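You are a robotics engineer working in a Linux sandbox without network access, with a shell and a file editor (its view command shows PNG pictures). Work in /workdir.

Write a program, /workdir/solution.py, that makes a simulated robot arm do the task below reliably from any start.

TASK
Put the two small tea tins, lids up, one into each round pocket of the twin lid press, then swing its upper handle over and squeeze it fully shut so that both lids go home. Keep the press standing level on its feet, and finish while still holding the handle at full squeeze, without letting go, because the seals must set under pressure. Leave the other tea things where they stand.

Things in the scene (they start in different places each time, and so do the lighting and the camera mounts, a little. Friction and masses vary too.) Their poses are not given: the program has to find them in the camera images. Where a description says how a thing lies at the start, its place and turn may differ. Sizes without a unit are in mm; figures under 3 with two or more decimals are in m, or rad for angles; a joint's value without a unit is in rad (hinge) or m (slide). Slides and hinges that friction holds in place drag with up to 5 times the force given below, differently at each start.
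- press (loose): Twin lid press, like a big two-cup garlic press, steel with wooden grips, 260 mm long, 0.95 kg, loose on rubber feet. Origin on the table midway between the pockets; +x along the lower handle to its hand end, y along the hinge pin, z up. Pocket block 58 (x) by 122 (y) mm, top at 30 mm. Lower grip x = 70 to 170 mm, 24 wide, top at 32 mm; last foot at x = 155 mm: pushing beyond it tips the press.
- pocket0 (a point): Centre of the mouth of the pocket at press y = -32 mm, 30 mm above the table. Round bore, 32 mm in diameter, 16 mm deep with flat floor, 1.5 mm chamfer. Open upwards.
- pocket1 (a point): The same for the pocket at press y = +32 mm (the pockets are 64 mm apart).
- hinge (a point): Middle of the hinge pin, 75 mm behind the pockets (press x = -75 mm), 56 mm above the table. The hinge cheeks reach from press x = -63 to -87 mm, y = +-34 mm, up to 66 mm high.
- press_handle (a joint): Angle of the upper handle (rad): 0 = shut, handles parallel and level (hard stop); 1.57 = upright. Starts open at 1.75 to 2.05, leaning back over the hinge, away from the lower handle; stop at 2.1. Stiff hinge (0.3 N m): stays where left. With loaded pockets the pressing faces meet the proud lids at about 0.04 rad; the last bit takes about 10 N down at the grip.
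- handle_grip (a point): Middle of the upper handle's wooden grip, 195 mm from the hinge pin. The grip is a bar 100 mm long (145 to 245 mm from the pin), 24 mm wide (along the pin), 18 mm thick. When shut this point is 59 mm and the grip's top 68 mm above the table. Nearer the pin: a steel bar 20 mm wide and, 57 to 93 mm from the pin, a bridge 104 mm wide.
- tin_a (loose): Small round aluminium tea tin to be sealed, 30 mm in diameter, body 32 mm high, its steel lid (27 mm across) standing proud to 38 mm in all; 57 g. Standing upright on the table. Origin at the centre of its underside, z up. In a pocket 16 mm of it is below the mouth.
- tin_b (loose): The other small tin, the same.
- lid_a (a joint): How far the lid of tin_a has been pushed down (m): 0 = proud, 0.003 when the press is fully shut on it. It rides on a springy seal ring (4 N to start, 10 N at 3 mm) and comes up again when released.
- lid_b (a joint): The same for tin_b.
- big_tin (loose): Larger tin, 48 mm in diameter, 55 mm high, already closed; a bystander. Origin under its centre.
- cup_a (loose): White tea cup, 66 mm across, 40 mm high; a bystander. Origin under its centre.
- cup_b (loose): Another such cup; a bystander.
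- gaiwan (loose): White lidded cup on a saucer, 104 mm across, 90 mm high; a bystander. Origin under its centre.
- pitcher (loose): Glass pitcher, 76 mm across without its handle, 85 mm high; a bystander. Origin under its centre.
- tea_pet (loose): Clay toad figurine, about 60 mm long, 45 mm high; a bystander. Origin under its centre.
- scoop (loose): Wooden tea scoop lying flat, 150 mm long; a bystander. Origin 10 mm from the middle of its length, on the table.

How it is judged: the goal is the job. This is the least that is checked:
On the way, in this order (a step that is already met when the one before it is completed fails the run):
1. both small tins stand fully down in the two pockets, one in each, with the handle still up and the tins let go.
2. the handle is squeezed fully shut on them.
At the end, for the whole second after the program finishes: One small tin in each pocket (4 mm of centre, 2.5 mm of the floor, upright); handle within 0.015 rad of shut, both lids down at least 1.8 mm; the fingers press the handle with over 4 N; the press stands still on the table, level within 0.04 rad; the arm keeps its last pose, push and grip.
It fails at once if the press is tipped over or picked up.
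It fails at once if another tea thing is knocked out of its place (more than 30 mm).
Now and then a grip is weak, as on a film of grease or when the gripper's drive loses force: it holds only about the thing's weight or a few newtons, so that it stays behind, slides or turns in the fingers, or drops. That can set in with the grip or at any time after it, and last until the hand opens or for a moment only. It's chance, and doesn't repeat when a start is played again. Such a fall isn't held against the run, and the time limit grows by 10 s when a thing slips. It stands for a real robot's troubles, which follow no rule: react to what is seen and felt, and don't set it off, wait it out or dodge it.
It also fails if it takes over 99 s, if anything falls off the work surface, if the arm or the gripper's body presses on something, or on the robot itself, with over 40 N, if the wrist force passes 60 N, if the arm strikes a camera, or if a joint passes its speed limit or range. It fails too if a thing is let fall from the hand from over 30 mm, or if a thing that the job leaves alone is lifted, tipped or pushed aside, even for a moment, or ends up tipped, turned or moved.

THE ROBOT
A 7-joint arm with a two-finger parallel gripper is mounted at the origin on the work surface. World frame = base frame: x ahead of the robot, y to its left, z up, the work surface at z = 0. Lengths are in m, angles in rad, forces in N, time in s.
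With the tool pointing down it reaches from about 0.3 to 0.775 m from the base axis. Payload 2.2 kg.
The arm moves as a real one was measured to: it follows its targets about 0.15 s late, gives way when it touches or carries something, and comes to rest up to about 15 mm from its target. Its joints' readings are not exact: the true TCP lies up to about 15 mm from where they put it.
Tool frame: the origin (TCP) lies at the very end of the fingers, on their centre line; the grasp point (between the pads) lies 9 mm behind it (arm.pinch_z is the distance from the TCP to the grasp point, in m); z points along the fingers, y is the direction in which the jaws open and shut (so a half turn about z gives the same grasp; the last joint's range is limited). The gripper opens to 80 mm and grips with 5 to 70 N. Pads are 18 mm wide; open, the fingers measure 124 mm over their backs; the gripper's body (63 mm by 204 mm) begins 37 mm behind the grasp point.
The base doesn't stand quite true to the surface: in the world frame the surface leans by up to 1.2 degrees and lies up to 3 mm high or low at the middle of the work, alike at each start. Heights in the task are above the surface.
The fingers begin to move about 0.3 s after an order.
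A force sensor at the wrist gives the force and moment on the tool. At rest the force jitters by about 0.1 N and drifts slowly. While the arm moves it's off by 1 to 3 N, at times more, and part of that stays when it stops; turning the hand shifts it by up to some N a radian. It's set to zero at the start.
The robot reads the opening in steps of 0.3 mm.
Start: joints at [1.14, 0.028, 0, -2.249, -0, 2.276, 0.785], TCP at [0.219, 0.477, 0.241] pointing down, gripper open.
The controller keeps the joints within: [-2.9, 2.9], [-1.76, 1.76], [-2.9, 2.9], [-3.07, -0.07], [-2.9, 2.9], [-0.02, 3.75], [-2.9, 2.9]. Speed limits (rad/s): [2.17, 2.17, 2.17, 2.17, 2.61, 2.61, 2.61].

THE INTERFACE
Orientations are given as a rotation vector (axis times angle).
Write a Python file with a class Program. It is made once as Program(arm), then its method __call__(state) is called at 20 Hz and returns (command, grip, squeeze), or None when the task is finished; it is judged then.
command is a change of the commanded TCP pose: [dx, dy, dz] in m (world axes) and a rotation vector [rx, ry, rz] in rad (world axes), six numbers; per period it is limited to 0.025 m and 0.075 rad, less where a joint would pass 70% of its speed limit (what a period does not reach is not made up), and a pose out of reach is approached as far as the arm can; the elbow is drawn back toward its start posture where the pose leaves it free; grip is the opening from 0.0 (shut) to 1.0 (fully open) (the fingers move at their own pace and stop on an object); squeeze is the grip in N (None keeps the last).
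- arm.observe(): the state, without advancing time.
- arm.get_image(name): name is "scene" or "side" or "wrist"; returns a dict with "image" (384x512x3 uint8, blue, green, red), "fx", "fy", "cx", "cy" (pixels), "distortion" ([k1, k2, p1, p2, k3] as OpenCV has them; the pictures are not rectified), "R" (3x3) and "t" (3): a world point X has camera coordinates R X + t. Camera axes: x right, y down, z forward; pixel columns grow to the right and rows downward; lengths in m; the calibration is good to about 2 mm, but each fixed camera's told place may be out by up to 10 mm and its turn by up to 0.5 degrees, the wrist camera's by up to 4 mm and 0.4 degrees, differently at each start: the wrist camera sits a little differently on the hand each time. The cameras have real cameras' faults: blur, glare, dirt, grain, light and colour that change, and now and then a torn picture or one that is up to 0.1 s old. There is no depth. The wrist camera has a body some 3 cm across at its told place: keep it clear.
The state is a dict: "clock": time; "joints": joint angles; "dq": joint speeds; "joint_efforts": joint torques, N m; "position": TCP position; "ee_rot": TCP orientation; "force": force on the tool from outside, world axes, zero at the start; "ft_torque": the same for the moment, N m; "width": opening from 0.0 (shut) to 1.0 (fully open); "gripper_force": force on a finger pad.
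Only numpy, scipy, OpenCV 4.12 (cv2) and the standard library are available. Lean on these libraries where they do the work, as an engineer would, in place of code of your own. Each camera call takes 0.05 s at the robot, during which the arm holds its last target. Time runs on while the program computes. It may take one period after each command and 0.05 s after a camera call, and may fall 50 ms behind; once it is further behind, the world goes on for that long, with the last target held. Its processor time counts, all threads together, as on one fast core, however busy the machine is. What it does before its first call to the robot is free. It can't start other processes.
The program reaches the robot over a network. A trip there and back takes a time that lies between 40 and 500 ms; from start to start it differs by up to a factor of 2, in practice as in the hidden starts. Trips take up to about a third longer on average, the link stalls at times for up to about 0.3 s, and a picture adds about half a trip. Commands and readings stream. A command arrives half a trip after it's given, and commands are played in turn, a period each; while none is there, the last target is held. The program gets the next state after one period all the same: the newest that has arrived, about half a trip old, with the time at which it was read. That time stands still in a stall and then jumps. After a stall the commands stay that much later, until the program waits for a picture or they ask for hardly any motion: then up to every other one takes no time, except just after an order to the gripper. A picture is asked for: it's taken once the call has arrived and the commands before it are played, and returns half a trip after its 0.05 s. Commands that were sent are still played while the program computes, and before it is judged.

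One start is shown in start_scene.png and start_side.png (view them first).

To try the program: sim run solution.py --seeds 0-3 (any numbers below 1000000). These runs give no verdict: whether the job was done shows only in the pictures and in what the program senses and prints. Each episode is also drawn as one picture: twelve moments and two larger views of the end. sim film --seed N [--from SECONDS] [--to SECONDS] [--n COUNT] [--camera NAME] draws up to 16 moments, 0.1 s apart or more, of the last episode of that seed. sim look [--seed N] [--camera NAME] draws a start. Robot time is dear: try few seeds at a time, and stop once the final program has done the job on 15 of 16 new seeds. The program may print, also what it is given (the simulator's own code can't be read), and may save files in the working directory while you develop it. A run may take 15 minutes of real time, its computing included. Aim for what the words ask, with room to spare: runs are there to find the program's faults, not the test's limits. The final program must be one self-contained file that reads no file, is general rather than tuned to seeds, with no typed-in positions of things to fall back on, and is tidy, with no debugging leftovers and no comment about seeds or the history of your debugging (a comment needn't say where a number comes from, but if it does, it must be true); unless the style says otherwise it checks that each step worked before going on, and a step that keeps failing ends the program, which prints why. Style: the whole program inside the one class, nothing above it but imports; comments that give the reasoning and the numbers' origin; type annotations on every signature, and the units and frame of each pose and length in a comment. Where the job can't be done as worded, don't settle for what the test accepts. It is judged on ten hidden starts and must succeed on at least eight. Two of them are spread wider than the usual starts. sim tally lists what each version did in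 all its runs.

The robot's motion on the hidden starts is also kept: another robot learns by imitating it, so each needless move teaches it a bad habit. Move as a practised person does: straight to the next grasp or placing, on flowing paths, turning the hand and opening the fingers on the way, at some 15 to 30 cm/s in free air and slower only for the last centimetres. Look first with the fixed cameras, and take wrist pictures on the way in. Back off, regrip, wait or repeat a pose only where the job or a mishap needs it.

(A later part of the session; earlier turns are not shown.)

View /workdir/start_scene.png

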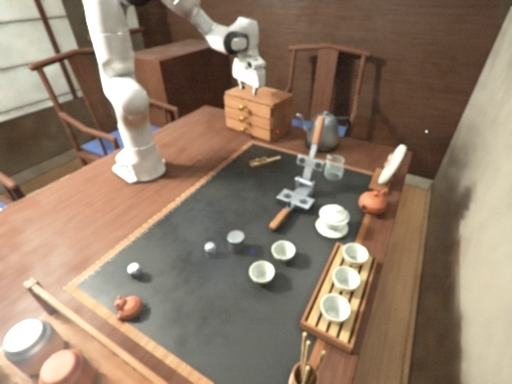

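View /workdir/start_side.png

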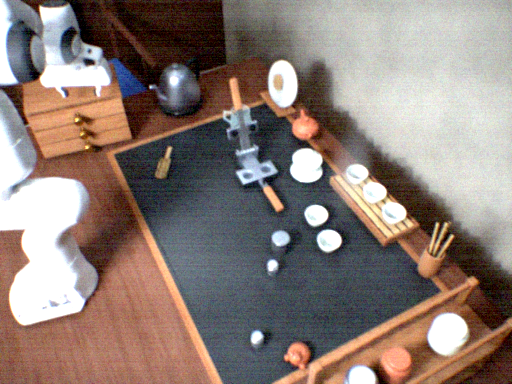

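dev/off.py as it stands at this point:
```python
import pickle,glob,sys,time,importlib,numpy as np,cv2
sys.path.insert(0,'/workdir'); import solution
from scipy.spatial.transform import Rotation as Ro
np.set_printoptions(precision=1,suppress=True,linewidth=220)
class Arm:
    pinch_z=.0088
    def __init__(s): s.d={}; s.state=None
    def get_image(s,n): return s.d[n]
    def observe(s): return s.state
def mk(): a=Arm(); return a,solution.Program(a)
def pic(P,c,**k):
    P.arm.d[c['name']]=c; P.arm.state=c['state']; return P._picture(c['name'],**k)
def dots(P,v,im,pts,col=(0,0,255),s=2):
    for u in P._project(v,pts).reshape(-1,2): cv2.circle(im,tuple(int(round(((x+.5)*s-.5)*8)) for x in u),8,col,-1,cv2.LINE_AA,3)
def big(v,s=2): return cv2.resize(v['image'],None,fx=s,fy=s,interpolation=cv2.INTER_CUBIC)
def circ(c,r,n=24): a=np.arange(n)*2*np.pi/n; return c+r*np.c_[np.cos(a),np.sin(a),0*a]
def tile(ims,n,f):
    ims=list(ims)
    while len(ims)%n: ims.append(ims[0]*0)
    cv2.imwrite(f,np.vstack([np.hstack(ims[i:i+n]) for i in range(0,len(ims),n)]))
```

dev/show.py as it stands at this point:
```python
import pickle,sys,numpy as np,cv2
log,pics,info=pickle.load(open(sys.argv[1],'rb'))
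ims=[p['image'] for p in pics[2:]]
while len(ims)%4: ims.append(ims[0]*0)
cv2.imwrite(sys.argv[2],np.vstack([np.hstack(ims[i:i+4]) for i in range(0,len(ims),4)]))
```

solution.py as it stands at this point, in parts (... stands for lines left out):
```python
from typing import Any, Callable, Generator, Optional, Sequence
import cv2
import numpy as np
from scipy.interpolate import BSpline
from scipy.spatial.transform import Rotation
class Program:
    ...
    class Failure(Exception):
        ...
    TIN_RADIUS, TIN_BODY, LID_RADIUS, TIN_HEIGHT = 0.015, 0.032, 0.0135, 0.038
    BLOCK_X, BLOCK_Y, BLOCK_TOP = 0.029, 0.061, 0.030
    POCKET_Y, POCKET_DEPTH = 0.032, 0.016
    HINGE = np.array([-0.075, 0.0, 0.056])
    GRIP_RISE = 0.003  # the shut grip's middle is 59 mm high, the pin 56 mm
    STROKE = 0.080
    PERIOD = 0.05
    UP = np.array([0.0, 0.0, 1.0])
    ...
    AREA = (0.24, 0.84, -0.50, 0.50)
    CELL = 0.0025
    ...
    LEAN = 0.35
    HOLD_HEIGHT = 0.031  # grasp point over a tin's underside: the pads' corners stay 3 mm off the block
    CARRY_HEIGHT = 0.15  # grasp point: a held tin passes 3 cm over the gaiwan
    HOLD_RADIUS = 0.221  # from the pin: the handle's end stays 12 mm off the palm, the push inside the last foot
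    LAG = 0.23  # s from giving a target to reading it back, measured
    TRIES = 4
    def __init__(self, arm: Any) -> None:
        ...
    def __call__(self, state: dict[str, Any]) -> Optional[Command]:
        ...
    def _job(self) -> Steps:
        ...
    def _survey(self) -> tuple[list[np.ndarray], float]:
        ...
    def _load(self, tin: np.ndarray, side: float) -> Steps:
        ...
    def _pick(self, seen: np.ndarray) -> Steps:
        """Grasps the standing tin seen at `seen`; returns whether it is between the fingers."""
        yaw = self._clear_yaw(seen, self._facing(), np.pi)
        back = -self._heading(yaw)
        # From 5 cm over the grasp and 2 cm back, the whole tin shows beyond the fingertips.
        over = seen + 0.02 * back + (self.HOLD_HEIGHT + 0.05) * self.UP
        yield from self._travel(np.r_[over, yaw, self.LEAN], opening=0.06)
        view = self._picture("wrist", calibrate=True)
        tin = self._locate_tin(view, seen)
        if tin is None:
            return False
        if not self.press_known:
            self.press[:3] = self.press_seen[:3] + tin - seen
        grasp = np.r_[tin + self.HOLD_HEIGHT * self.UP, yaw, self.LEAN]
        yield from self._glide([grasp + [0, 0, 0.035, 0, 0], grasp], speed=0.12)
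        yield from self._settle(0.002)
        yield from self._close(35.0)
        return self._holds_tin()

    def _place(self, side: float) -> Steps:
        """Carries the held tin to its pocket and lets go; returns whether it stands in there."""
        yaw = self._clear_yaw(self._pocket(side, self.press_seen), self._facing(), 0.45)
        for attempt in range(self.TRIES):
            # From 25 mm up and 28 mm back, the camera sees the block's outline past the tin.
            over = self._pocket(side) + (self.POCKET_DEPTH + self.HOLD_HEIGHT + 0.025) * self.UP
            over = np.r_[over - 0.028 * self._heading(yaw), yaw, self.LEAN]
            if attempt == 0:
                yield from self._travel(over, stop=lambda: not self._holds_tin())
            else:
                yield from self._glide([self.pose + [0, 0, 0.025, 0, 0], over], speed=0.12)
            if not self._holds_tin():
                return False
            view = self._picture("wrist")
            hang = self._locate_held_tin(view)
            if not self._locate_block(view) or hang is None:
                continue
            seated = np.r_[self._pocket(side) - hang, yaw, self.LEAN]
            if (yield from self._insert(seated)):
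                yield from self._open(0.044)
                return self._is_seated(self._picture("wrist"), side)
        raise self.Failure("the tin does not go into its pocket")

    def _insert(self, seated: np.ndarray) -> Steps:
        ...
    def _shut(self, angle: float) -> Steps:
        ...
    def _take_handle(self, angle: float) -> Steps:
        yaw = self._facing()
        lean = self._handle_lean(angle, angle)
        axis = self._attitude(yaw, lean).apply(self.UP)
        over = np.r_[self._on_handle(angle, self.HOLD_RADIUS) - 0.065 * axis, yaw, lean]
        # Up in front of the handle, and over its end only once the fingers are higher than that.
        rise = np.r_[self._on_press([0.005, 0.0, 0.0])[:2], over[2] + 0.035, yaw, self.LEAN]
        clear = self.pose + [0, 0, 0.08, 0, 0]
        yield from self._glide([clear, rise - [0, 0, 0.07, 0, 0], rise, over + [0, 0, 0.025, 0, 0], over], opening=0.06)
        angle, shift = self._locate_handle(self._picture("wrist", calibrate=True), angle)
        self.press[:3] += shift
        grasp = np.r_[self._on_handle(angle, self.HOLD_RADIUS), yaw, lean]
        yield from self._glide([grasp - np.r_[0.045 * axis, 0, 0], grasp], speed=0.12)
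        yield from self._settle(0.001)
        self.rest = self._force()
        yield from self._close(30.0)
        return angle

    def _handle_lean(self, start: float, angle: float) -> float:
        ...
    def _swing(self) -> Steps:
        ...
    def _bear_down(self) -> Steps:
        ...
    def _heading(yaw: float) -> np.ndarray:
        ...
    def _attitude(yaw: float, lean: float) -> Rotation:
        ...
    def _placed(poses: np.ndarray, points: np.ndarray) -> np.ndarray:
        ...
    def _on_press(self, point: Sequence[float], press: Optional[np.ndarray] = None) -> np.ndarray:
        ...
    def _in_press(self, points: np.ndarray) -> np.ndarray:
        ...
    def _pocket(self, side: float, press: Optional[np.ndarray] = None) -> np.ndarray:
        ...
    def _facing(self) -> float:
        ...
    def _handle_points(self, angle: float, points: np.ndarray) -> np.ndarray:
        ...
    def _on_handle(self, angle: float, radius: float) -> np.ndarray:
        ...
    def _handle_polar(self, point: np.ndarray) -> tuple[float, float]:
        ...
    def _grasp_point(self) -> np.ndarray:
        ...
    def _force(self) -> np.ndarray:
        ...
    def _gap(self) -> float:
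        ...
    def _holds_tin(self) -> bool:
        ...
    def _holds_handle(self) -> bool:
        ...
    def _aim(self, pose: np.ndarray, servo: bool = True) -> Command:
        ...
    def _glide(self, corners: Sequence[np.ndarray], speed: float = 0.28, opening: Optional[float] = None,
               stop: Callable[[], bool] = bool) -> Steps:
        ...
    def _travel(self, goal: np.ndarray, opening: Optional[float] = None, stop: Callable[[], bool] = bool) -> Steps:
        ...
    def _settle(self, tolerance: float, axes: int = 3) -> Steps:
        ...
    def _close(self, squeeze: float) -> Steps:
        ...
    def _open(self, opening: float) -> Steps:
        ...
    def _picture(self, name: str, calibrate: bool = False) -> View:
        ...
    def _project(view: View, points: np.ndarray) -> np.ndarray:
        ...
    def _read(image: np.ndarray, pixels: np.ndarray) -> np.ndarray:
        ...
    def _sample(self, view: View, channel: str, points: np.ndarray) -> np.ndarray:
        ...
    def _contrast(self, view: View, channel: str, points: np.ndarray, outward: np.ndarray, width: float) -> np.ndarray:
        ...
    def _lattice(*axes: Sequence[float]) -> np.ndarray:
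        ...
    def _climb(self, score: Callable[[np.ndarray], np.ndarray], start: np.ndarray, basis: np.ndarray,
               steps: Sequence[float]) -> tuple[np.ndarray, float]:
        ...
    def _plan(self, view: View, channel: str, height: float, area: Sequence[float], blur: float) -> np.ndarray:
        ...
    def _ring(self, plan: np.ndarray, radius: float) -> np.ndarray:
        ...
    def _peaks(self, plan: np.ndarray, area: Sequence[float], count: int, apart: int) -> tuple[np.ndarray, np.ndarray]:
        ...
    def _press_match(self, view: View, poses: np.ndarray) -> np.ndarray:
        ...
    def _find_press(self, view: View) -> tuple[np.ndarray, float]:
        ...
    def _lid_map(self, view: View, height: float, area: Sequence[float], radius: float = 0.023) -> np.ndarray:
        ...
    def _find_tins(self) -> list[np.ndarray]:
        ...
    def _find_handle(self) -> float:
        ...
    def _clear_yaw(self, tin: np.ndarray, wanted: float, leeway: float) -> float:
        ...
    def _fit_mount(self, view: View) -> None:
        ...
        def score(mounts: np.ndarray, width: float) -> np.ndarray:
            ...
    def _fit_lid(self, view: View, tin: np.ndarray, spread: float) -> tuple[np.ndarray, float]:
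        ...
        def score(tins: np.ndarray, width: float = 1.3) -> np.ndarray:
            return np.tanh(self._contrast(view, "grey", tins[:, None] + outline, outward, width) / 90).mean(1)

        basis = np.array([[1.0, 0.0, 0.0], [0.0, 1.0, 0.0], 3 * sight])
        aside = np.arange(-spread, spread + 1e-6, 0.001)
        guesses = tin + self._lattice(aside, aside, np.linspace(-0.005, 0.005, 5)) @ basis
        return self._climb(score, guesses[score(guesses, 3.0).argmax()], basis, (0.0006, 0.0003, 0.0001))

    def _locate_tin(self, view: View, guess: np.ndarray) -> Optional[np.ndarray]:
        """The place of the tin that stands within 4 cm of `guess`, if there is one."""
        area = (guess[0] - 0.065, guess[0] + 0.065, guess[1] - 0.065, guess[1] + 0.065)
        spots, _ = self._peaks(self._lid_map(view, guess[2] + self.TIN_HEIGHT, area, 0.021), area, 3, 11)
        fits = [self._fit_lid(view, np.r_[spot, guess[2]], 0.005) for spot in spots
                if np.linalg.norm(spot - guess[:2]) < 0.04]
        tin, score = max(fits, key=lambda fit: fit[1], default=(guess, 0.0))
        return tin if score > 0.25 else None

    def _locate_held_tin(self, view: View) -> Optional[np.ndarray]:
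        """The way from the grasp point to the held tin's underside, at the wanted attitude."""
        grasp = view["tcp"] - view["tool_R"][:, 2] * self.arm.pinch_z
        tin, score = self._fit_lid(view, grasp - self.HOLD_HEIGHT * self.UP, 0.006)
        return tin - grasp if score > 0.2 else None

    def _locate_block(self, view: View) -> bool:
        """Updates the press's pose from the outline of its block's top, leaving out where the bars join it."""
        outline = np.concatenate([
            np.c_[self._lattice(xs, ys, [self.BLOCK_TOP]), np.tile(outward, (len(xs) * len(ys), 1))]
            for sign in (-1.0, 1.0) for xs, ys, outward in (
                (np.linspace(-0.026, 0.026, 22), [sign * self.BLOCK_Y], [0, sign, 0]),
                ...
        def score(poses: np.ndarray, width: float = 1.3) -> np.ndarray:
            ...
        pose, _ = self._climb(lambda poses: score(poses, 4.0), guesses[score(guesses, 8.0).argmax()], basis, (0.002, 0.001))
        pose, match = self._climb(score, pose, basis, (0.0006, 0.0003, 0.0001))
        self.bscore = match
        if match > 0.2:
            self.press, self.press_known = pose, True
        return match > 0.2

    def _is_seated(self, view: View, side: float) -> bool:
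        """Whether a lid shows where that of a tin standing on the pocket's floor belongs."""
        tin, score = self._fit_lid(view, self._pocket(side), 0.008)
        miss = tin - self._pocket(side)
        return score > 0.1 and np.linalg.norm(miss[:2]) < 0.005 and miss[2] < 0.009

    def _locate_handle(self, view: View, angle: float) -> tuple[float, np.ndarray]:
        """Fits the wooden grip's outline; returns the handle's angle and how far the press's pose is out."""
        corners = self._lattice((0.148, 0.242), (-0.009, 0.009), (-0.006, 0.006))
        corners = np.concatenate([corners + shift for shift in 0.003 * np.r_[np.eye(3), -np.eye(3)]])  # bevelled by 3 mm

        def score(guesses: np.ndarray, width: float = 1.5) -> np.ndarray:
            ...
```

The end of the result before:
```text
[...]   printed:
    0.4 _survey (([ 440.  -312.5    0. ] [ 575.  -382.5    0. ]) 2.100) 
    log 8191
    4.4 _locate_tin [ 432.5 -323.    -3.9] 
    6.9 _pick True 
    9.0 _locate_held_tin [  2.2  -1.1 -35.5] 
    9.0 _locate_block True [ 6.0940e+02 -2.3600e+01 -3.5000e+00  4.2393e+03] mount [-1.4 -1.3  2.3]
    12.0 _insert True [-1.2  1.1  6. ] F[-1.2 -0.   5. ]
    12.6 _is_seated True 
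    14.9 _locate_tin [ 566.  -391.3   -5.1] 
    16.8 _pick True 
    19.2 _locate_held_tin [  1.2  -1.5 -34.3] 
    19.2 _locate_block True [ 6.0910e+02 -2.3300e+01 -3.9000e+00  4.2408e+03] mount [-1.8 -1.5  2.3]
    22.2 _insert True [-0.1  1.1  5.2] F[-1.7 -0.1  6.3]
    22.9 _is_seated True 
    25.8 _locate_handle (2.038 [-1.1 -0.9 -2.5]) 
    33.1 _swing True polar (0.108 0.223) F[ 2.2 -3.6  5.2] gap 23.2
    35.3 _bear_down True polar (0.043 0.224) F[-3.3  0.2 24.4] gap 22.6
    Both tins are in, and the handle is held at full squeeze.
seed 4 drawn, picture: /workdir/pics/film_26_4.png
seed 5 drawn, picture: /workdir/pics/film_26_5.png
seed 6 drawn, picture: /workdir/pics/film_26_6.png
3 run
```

```bash
cd /workdir; cat > dev/show.py <<'E'
from off import *
log,pics,ev=pickle.load(open('data/run_%s.pkl'%sys.argv[1],'rb'))
a,P=mk(); ims=[]
sel=[int(x) for x in sys.argv[3:]] or range(3,len(pics))
s=2 if len(sel)<=4 else 1
for k in sel:
    c=pics[k]; im=big(c,s)
    for i,n,name,r in ev:
        if n-1!=k or r is None: continue
        if name=='_locate_tin': dots(P,c,im,circ(r+[0,0,.038],.0135,12),s=s)
        if name=='_locate_held_tin': dots(P,c,im,circ(c['tcp']-c['tool_R'][:,2]*.0088+r+[0,0,.038],.0135,12),s=s)
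        if name in('_locate_block','_is_seated'):
            P.press=log[min(i,len(log)-1)][4]
            for sd in(-1,1): dots(P,c,im,circ(P._pocket(sd)+[0,0,.016],.0175,12),(0,160,0),s=s)
        if name=='_locate_handle':
            P.press=c['press']; dots(P,c,im,P._placed(P.press[None],P._handle_points(r[0],P._lattice((.145,.245),(-.012,.012),(-.009,.009))))[0]+r[1],s=s)
    cv2.putText(im,'%d t=%.1f'%(k,c['state']['clock']),(5,20),0,.6,(0,255,255),2); ims.append(im)
tile(ims,2 if s==2 else 4,'pics/%s.png'%sys.argv[2])
E
cat > dev/tr.py <<'E'
from off import *
log,pics,ev=pickle.load(open('data/run_%s.pkl'%sys.argv[1],'rb')); a,P=mk()
t0,t1,n=float(sys.argv[2]),float(sys.argv[3]),int(sys.argv[4])
for i,(s,q,tr,ph,pr) in enumerate(log):
    if t0<=s['clock']<=t1 and i%n==0:
        P.state=s; P.press=pr; g=P._grasp_point(); Rp=Ro.from_euler('z',-pr[3])
        e=np.degrees(Rp.apply((Ro.from_rotvec(s['ee_rot'])*P._attitude(*q[3:]).inv()).as_rotvec()))
        print('%.2f'%s['clock'],Rp.apply(g-pr[:3])*1000,'err',Rp.apply(g-q[:3])*1000,'trim',Rp.apply(tr[:3])*1000,'rot',e,'F',Rp.apply(s['force']),'w%.1f g%.0f'%(s['width']*80,s['gripper_force']),'pol %.3f %.3f'%P._handle_polar(g),ph)
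E
python3 dev/show.py 8190 a; python3 dev/show.py 8189 b; python3 dev/tr.py 8189 18 37 4
```

View /workdir/pics/a.png

View /workdir/pics/b.png

```text
18.02 [533.9  94.9  28.5] err [1.2 0.2 0.3] trim [ 4.4  7.6 -4.3] rot [-0.7 -0.2 -0.2] F [0.2 0.2 0.1] w60.1 g0 pol -0.050 0.610 /_pick/_close
18.22 [533.4  95.4  27.7] err [ 0.6  0.8 -0.5] trim [ 4.1  7.4 -4.2] rot [-0.6 -0.3 -0. ] F [ 0.6 -0.2 -0. ] w60.1 g0 pol -0.051 0.609 /_pick/_close
18.42 [532.9  95.9  27.3] err [ 0.1  1.3 -0.9] trim [ 4.   7.  -3.9] rot [-0.5 -0.4  0.1] F [0.3 0.1 0.1] w45.2 g0 pol -0.052 0.609 /_pick/_close
18.62 [532.6  96.3  27.3] err [-0.1  1.6 -0.9] trim [ 4.   6.8 -3.8] rot [-0.4 -0.5  0.2] F [ 0.2 -0.   0.1] w28.3 g35 pol -0.052 0.608 /_pick/_close
18.82 [532.9  96.4  27.3] err [  0.7   1.8 -12.9] trim [ 4.   6.3 -3.6] rot [-0.3 -0.5  0.3] F [ 0.2 -0.  -0.1] w28.3 g35 pol -0.052 0.609 _place/_travel/_glide
19.02 [533.1  97.1  28.6] err [ 14.6   4.5 -52.8] trim [ 3.9  5.9 -3.6] rot [-0.1 -0.4  0.9] F [ 0.  -0.3 -1.5] w28.3 g35 pol -0.050 0.609 _place/_travel/_glide
19.22 [530.5 106.2  49.3] err [ 51.6  19.5 -69. ] trim [ 4.1  5.5 -3.5] rot [2.  0.6 2.7] F [ 1.6  1.  -2. ] w28.3 g35 pol -0.016 0.606 _place/_travel/_glide
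19.42 [506.5 111.7  96.5] err [ 77.3  32.3 -42.2] trim [ 4.2  5.1 -3.5] rot [3.3 1.1 4.6] F [2.5 0.5 0.8] w28.3 g35 pol 0.064 0.583 _place/_travel/_glide
19.62 [456.5 100.9 130.2] err [ 79.9  29.2 -19.2] trim [ 4.2  4.7 -3.5] rot [1.3 0.7 6.4] F [-0.9  0.   0.3] w28.3 g35 pol 0.133 0.537 _place/_travel/_glide
19.82 [402.8  89.7 141.6] err [ 79.5  25.9 -12.7] trim [ 4.3  4.5 -3.5] rot [0.7 0.5 6.9] F [-0.2  0.6 -0.5] w28.3 g35 pol 0.171 0.485 _place/_travel/_glide
20.02 [348.4  79.  147.7] err [78.7 23.1 -7.5] trim [ 4.3  4.2 -3.4] rot [0.8 0.8 7. ] F [0.8 0.4 0.1] w28.3 g35 pol 0.206 0.433 _place/_travel/_glide
20.22 [294.9  67.  151. ] err [78.7 19.  -3.1] trim [ 4.3  4.1 -3.3] rot [0.9 1.2 7. ] F [ 0.9  0.1 -0.8] w28.3 g35 pol 0.244 0.382 _place/_travel/_glide
20.42 [238.   56.3 152.8] err [75.3 16.2  2.3] trim [ 4.3  4.  -3.3] rot [0.7 1.8 7.1] F [ 0.2  0.3 -1.4] w28.3 g35 pol 0.291 0.328 _place/_travel/_glide
20.62 [183.4  45.9 151. ] err [73.7 13.6  8.1] trim [ 4.3  3.9 -3.2] rot [0.3 2.2 7. ] F [ 0.2  0.1 -0.9] w28.3 g35 pol 0.341 0.275 _place/_travel/_glide
20.82 [130.2  35.9 145. ] err [69.4 10.9 16.8] trim [ 4.3  3.9 -3.2] rot [-0.2  2.3  6.6] F [ 1.7 -0.4 -2.1] w28.3 g35 pol 0.396 0.224 _place/_travel/_glide
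21.02 [ 78.8  26.4 134.1] err [47.   5.6 27.6] trim [ 4.3  3.9 -3.2] rot [-0.5  1.8  5.3] F [0.  0.  1.1] w28.3 g35 pol 0.452 0.172 _place/_travel/_glide
21.22 [ 39.2  16.  115. ] err [13.9 -3.8 27.2] trim [ 4.3  4.1 -3.2] rot [-0.6  1.   3.3] F [-0.7  0.6  0.2] w28.3 g35 pol 0.454 0.129 _place/_travel/_glide
21.62 [30.2 16.8 85.4] err [14.8 -5.4 -3. ] trim [ 3.8  5.1 -3. ] rot [ 0.  -0.9  1.2] F [ 0.3 -0.1 -0.6] w28.3 g35 pol 0.245 0.109 _place//_insert/_glide
21.82 [29.5 19.  86.4] err [33.5 -7.7 -3.9] trim [ 3.7  5.4 -3.3] rot [ 0.3 -0.8  1. ] F [ 0.7  0.4 -0.7] w28.3 g35 pol 0.256 0.109 _place//_insert/_glide
22.02 [11.5 22.6 91.9] err [23.1 -5.7  7.9] trim [ 3.7  5.4 -3.4] rot [ 0.8 -0.3  0.9] F [0.9 0.1 0.2] w28.3 g35 pol 0.361 0.094 _place//_insert/_glide
22.23 [-9.5 25.4 92. ] err [ 2.1 -2.9  8. ] trim [ 4.   5.9 -3.7] rot [1.  0.2 0.8] F [-1.1  0.5  0.1] w28.3 g35 pol 0.463 0.075 _place//_insert/_settle
22.43 [-10.1  28.   84.1] err [ 1.5 -0.4  0.1] trim [ 3.7  6.5 -4.3] rot [0.8 0.3 0.7] F [ 0.3  0.2 -0.6] w28.3 g35 pol 0.367 0.071 _place//_insert/_settle
22.62 [-9.6 30.4 83.5] err [ 2.   2.1 -0.5] trim [ 3.   6.  -4.1] rot [1.  0.4 0.5] F [ 0.4  0.  -0.5] w28.3 g35 pol 0.356 0.071 _place//_insert/_settle
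22.82 [-9.6 30.7 83.5] err [ 2.   2.3 -0.5] trim [ 2.2  5.  -3.9] rot [1.  0.3 0.3] F [ 0.1 -0.  -0.5] w28.3 g35 pol 0.356 0.071 _place//_insert/_settle
23.02 [-9.8 30.5 83.2] err [ 1.8  2.1 -0.8] trim [ 1.4  4.2 -3.6] rot [1.  0.3 0.2] F [ 0.2  0.1 -0.5] w28.3 g35 pol 0.353 0.071 _place//_insert/_settle
23.23 [-11.2  29.5  83.3] err [ 0.4  1.1 -0.7] trim [ 1.   3.6 -3.3] rot [0.9 0.3 0.1] F [ 0.3 -0.  -0.4] w28.3 g35 pol 0.360 0.069 _place//_insert/_settle
23.43 [-12.2  28.7  83.5] err [-0.6  0.3  3.3] trim [ 1.1  3.3 -3.1] rot [0.7 0.1 0.1] F [ 0.3  0.2 -0.5] w28.3 g35 pol 0.369 0.069 _place//_insert
23.62 [-12.3  28.3  83. ] err [-0.8 -0.1  7.7] trim [ 1.4  3.3 -3.1] rot [ 0.6 -0.1  0.1] F [ 0.6 -0.4 -0.5] w28.3 g35 pol 0.362 0.068 _place//_insert
23.82 [-12.6  27.4  79. ] err [-1.1 -1.   8.7] trim [ 1.7  3.6 -3.1] rot [ 0.3 -0.1  0.1] F [ 0.2  0.  -0.8] w28.3 g35 pol 0.308 0.066 _place//_insert
24.02 [-13.1  27.2  74.1] err [-1.7 -1.2  8.9] trim [ 2.3  4.  -3.2] rot [0.1 0.1 0.1] F [ 0.6 -0.2 -0.3] w28.3 g35 pol 0.239 0.064 _place//_insert
24.23 [-12.9  27.6  69.4] err [-1.5 -0.9  9.2] trim [ 2.8  4.4 -3.2] rot [-0.1  0.2  0.1] F [ 0.1 -0.3 -0.7] w28.3 g35 pol 0.166 0.064 _place//_insert
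24.43 [-11.6  27.8  64.4] err [-0.3 -0.6  9.2] trim [ 3.1  4.6 -3.2] rot [-0.2  0.2  0.1] F [-0.   0.1 -0.5] w28.3 g35 pol 0.085 0.064 _place//_insert
24.62 [-10.5  27.8  59.6] err [ 0.9 -0.7  9.3] trim [ 2.9  4.8 -3.3] rot [-0.3  0.2  0.1] F [ 0.2  0.2 -0.8] w28.3 g35 pol 0.009 0.065 _place//_insert
24.82 [-9.6 27.7 54.8] err [ 1.7 -0.9  9.5] trim [ 2.4  5.  -3.3] rot [-0.5  0.1  0.1] F [ 0.2  0.3 -0.5] w28.3 g35 pol -0.065 0.065 _place//_insert
25.02 [-9.9 29.  53.1] err [1.4 0.3 0.1] trim [ 2.2  5.1 -3.4] rot [-0.3  0.1  0. ] F [ 0.8 -0.7  4.7] w28.3 g35 pol -0.090 0.065 _place/_open
25.23 [-10.6  30.1  53.5] err [0.7 1.4 0.4] trim [ 2.2  5.1 -3.4] rot [-0.1  0.1 -0. ] F [ 0.3  0.2 -0.4] w28.3 g35 pol -0.086 0.064 _place/_open
25.43 [-10.6  30.1  53.5] err [0.7 1.4 0.4] trim [ 2.2  5.1 -3.4] rot [-0.1  0.1 -0. ] F [ 0.2  0.2 -0.1] w29.9 g0 pol -0.086 0.064 _place/_open
25.83 [-10.6  30.2  53.5] err [  0.7   1.6 -11.6] trim [ 2.   4.7 -3.3] rot [ 0.   0.  -0.1] F [ 0.3  0.  -0.1] w43.9 g0 pol -0.086 0.064 _take_handle/_glide
26.03 [-11.2  30.6  54.3] err [ -0.8   3.6 -54. ] trim [ 1.8  4.3 -3.3] rot [ 0.1  0.1 -1.5] F [ 0.7 -0.2 -0.5] w43.9 g0 pol -0.074 0.064 _take_handle/_glide
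26.23 [-18.7  35.5  75.7] err [-10.9  13.  -84. ] trim [ 2.   4.1 -3.3] rot [ 0.8  1.2 -5.5] F [-0.6 -0.3 -1.7] w43.9 g0 pol 0.287 0.060 _take_handle/_glide
26.43 [-18.8  42.4 131. ] err [-14.5  26.1 -75.3] trim [ 2.1  3.9 -3.4] rot [  1.1   1.5 -10.5] F [-0.   0.1 -1.3] w43.9 g0 pol 0.895 0.094 _take_handle/_glide
26.63 [-12.3  35.2 184. ] err [-12.1  26.  -66.2] trim [ 2.2  3.8 -3.4] rot [  1.    0.7 -12.7] F [-0.1  0.4 -0.5] w57.9 g0 pol 1.094 0.143 _take_handle/_glide
26.83 [ -7.   25.6 227.2] err [-10.4  22.8 -69.6] trim [ 2.2  3.7 -3.4] rot [  0.8   0.3 -12.5] F [ 0.5 -0.  -0.3] w60.1 g0 pol 1.177 0.184 _take_handle/_glide
27.03 [ -2.9  15.2 269.8] err [ -5.7  15.2 -79.6] trim [ 2.2  3.6 -3.4] rot [ 0.7  0.9 -8.8] F [ 0.1  0.4 -1.3] w60.1 g0 pol 1.232 0.226 _take_handle/_glide
27.23 [  0.3   9.3 319.1] err [ 30.4   9.3 -48.7] trim [ 2.4  3.5 -3.4] rot [ 1.   8.7 -3.8] F [ 0.4 -0.3  0.3] w60.1 g0 pol 1.281 0.274 _take_handle/_glide
27.43 [-10.    4.4 360.6] err [56.   4.4 -6.7] trim [ 2.4  3.4 -3.4] rot [ 0.6 14.9 -1.6] F [2.2 0.3 1.3] w60.1 g0 pol 1.351 0.311 _take_handle/_glide
27.63 [-54.   -5.  360.9] err [44.1 -5.  -0.4] trim [ 2.4  3.4 -3.3] rot [-0.8 15.3  0.6] F [ 0.1 -0.7  0.2] w60.1 g0 pol 1.492 0.306 _take_handle/_glide
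27.83 [-90.   -5.3 359.1] err [28.3 -5.3  8.8] trim [ 2.4  3.4 -3.3] rot [-0.4 11.   0.9] F [-0.1  0.4 -0.3] w60.1 g0 pol 1.610 0.304 _take_handle/_glide
28.03 [-112.5   -5.2  359.4] err [10.8 -5.2 21.5] trim [ 2.4  3.5 -3.3] rot [0.9 4.4 1.1] F [-0.3 -0.4  1.9] w60.1 g0 pol 1.684 0.306 _take_handle/_glide
28.50 [-125.1    5.   335.7] err [-0.   5.  12.2] trim [ 2.9  2.6 -3.2] rot [0.2 0.  0.2] F [ 0.2  0.5 -0.5] w60.1 g0 pol 1.737 0.284 _take_handle/_glide
28.69 [-126.     4.   337.3] err [-2.3  4.  37.8] trim [ 3.1  1.5 -3.2] rot [0.  0.2 0.2] F [ 0.4 -0.4  0.9] w60.1 g0 pol 1.740 0.286 _take_handle/_glide
28.90 [-124.8   -0.1  314.7] err [-3.8 -0.1 37.2] trim [ 3.2  1.3 -3.2] rot [-1.2 -0.9 -0. ] F [ 0.5 -0.6 -0.5] w60.1 g0 pol 1.750 0.263 _take_handle/_glide
29.10 [-122.    -0.6  288. ] err [-1.8 -0.6 15.6] trim [ 3.1  1.5 -3.2] rot [-2.  -1.1 -0.2] F [ 0.2  0.4 -1.1] w60.1 g0 pol 1.758 0.237 _take_handle/_settle
29.30 [-119.4   -0.4  272.2] err [ 0.8 -0.4 -0.2] trim [ 2.9  1.6 -3.2] rot [-2.  -0.9 -0.3] F [ 0.3 -0.1 -0.9] w60.1 g0 pol 1.760 0.221 _take_handle/_close
29.50 [-120.2    0.2  271.3] err [ 0.   0.2 -1.1] trim [ 2.7  1.6 -2.8] rot [-1.8 -0.6 -0.3] F [ 0.1  0.  -0.1] w60.1 g0 pol 1.764 0.220 _take_handle/_close
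29.70 [-121.3    0.7  271. ] err [-1.1  0.7 -1.3] trim [ 3.   1.4 -2.3] rot [-1.5 -0.4 -0.2] F [ 0.  -0.1 -0.1] w60.1 g0 pol 1.769 0.220 _take_handle/_close
29.90 [-121.9    1.1  270.6] err [-1.8  1.1 -1.8] trim [ 3.6  1.  -1.6] rot [-1.2 -0.3 -0.2] F [ 0.2 -0.1  0.1] w45.2 g0 pol 1.772 0.220 _take_handle/_close
30.10 [-121.7    0.9  270.9] err [-1.5  0.9 -1.4] trim [ 3.8  0.9 -1.5] rot [-1.  -0.1 -0.2] F [-1.1 -1.7  1.1] w25.4 g1 pol 1.771 0.220 _take_handle/_close
30.30 [-121.6   -0.1  271. ] err [-2.9  0.  -1. ] trim [ 3.8  0.9 -1.5] rot [-0.8  1.7 -0.3] F [-0.2 -0.8 -0.7] w23.9 g30 pol 1.771 0.220 /_swing
30.50 [-121.6   -0.1  270.9] err [-10.9   0.2  -1.2] trim [ 3.8  0.9 -1.5] rot [-0.6  0.8 -0.2] F [-0.4 -1.2  0.4] w23.9 g30 pol 1.771 0.220 /_swing
30.70 [-121.2   -0.2  271. ] err [-25.3   0.4  -2.1] trim [ 3.8  0.9 -1.5] rot [-0.5 -0.9 -0.2] F [-4.2 -0.9  0.2] w23.9 g30 pol 1.769 0.220 /_swing
30.90 [-114.8    0.5  272.3] err [-40.6   1.2  -0.7] trim [ 3.8  0.9 -1.5] rot [-0.5 -2.3 -0.3] F [-5.7 -0.9 -1.6] w23.9 g30 pol 1.739 0.220 /_swing
31.10 [-96.2   4.6 275.7] err [-48.    5.7   4.9] trim [ 3.8  0.9 -1.5] rot [-0.  -2.5 -0.8] F [-5.2 -1.7  2.5] w23.5 g30 pol 1.654 0.221 /_swing
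31.30 [-72.1   4.9 276.8] err [-49.3   6.4  11.1] trim [ 3.8  0.9 -1.5] rot [ 0.2 -2.1 -1.5] F [-4.5 -1.5  5. ] w23.5 g30 pol 1.544 0.221 /_swing
31.50 [-44.3   4.2 274.6] err [-46.3   6.2  16.6] trim [ 3.8  0.9 -1.5] rot [ 0.3 -1.6 -1.6] F [-4.  -2.5  5.9] w23.5 g30 pol 1.418 0.221 /_swing
31.70 [-17.4   3.6 268.8] err [-43.    6.3  21.4] trim [ 3.8  0.9 -1.5] rot [ 0.4 -1.1 -1.7] F [-2.4 -2.8  7.3] w23.5 g30 pol 1.293 0.220 /_swing
31.90 [  9.    2.8 260.1] err [-39.1   6.1  25.6] trim [ 3.8  0.9 -1.5] rot [ 0.5 -0.7 -1.7] F [-1.3 -2.8  8.8] w23.5 g30 pol 1.167 0.221 /_swing
32.10 [ 33.4   1.2 248.5] err [-35.4   5.   29.8] trim [ 3.8  0.9 -1.5] rot [ 0.5 -0.1 -1.7] F [-0.9 -1.   5.8] w23.5 g30 pol 1.044 0.221 /_swing
32.30 [ 55.7   1.  234.4] err [-31.7   4.8  33.9] trim [ 3.8  0.9 -1.5] rot [ 0.5  0.7 -1.7] F [-0.7  0.5  7.4] w23.5 g30 pol 0.925 0.221 /_swing
32.50 [ 76.8   0.9 217.1] err [-27.1   4.4  36.9] trim [ 3.8  0.9 -1.5] rot [ 0.3  0.9 -1.8] F [1.4 1.4 7.4] w23.5 g30 pol 0.802 0.221 /_swing
32.70 [ 95.4   0.8 197.7] err [-22.5   3.9  39.6] trim [ 3.8  0.9 -1.5] rot [ 0.1  0.9 -1.9] F [1.9 1.3 6.5] w23.5 g30 pol 0.680 0.222 /_swing
32.90 [111.8   0.8 175.7] err [-17.1   3.3  41.4] trim [ 3.8  0.9 -1.5] rot [ 0.1  0.7 -1.9] F [1.8 2.6 4.8] w23.5 g30 pol 0.556 0.222 /_swing
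33.10 [125.   -0.1 153.8] err [-10.4   1.5  40.3] trim [ 3.8  0.9 -1.5] rot [ 0.5  0.6 -1.9] F [-0.9  3.9  2.9] w23.5 g30 pol 0.441 0.223 /_swing
33.30 [135.   -0.5 131.9] err [-3.6  0.2 34. ] trim [ 3.8  0.9 -1.5] rot [ 0.8  0.4 -1.8] F [-0.3  3.4  3.7] w23.5 g30 pol 0.333 0.223 /_swing
33.50 [141.1  -0.5 113.7] err [ 0.4 -0.4 27.3] trim [ 3.8  0.9 -1.5] rot [ 0.8  0.2 -1.5] F [1.  2.4 5.4] w23.5 g30 pol 0.248 0.224 /_swing
33.70 [143.9  -0.5 103.2] err [ 1.7 -0.9 25.2] trim [ 3.8  0.9 -1.5] rot [ 0.9  0.2 -1.3] F [ 1.9  0.6 12.5] w23.5 g30 pol 0.199 0.224 /_swing
33.90 [144.5  -0.4 101.2] err [ 0.9 -0.4 29.4] trim [ 3.8  0.9 -1.5] rot [ 1.   0.1 -1.1] F [ 1.8 -3.  19.4] w23.5 g30 pol 0.190 0.224 /_swing
34.10 [145.   -0.4  99.4] err [ 1.2  0.4 27.8] trim [ 3.8  0.9 -1.5] rot [ 1.1 -0.1 -1. ] F [ 1.2 -6.  26.2] w23.2 g70 pol 0.181 0.224 /_bear_down
34.30 [145.1  -0.4  98.9] err [ 1.1  1.5 26.7] trim [ 3.8  0.9 -1.5] rot [ 1.1 -0.1 -1. ] F [ 1.7 -6.7 27.9] w23.2 g70 pol 0.179 0.224 /_bear_down
34.50 [145.1  -0.4  98.9] err [ 0.9  2.3 26.2] trim [ 3.8  0.9 -1.5] rot [ 1.1 -0.1 -1. ] F [ 1.6 -6.7 27.9] w23.2 g70 pol 0.179 0.224
```

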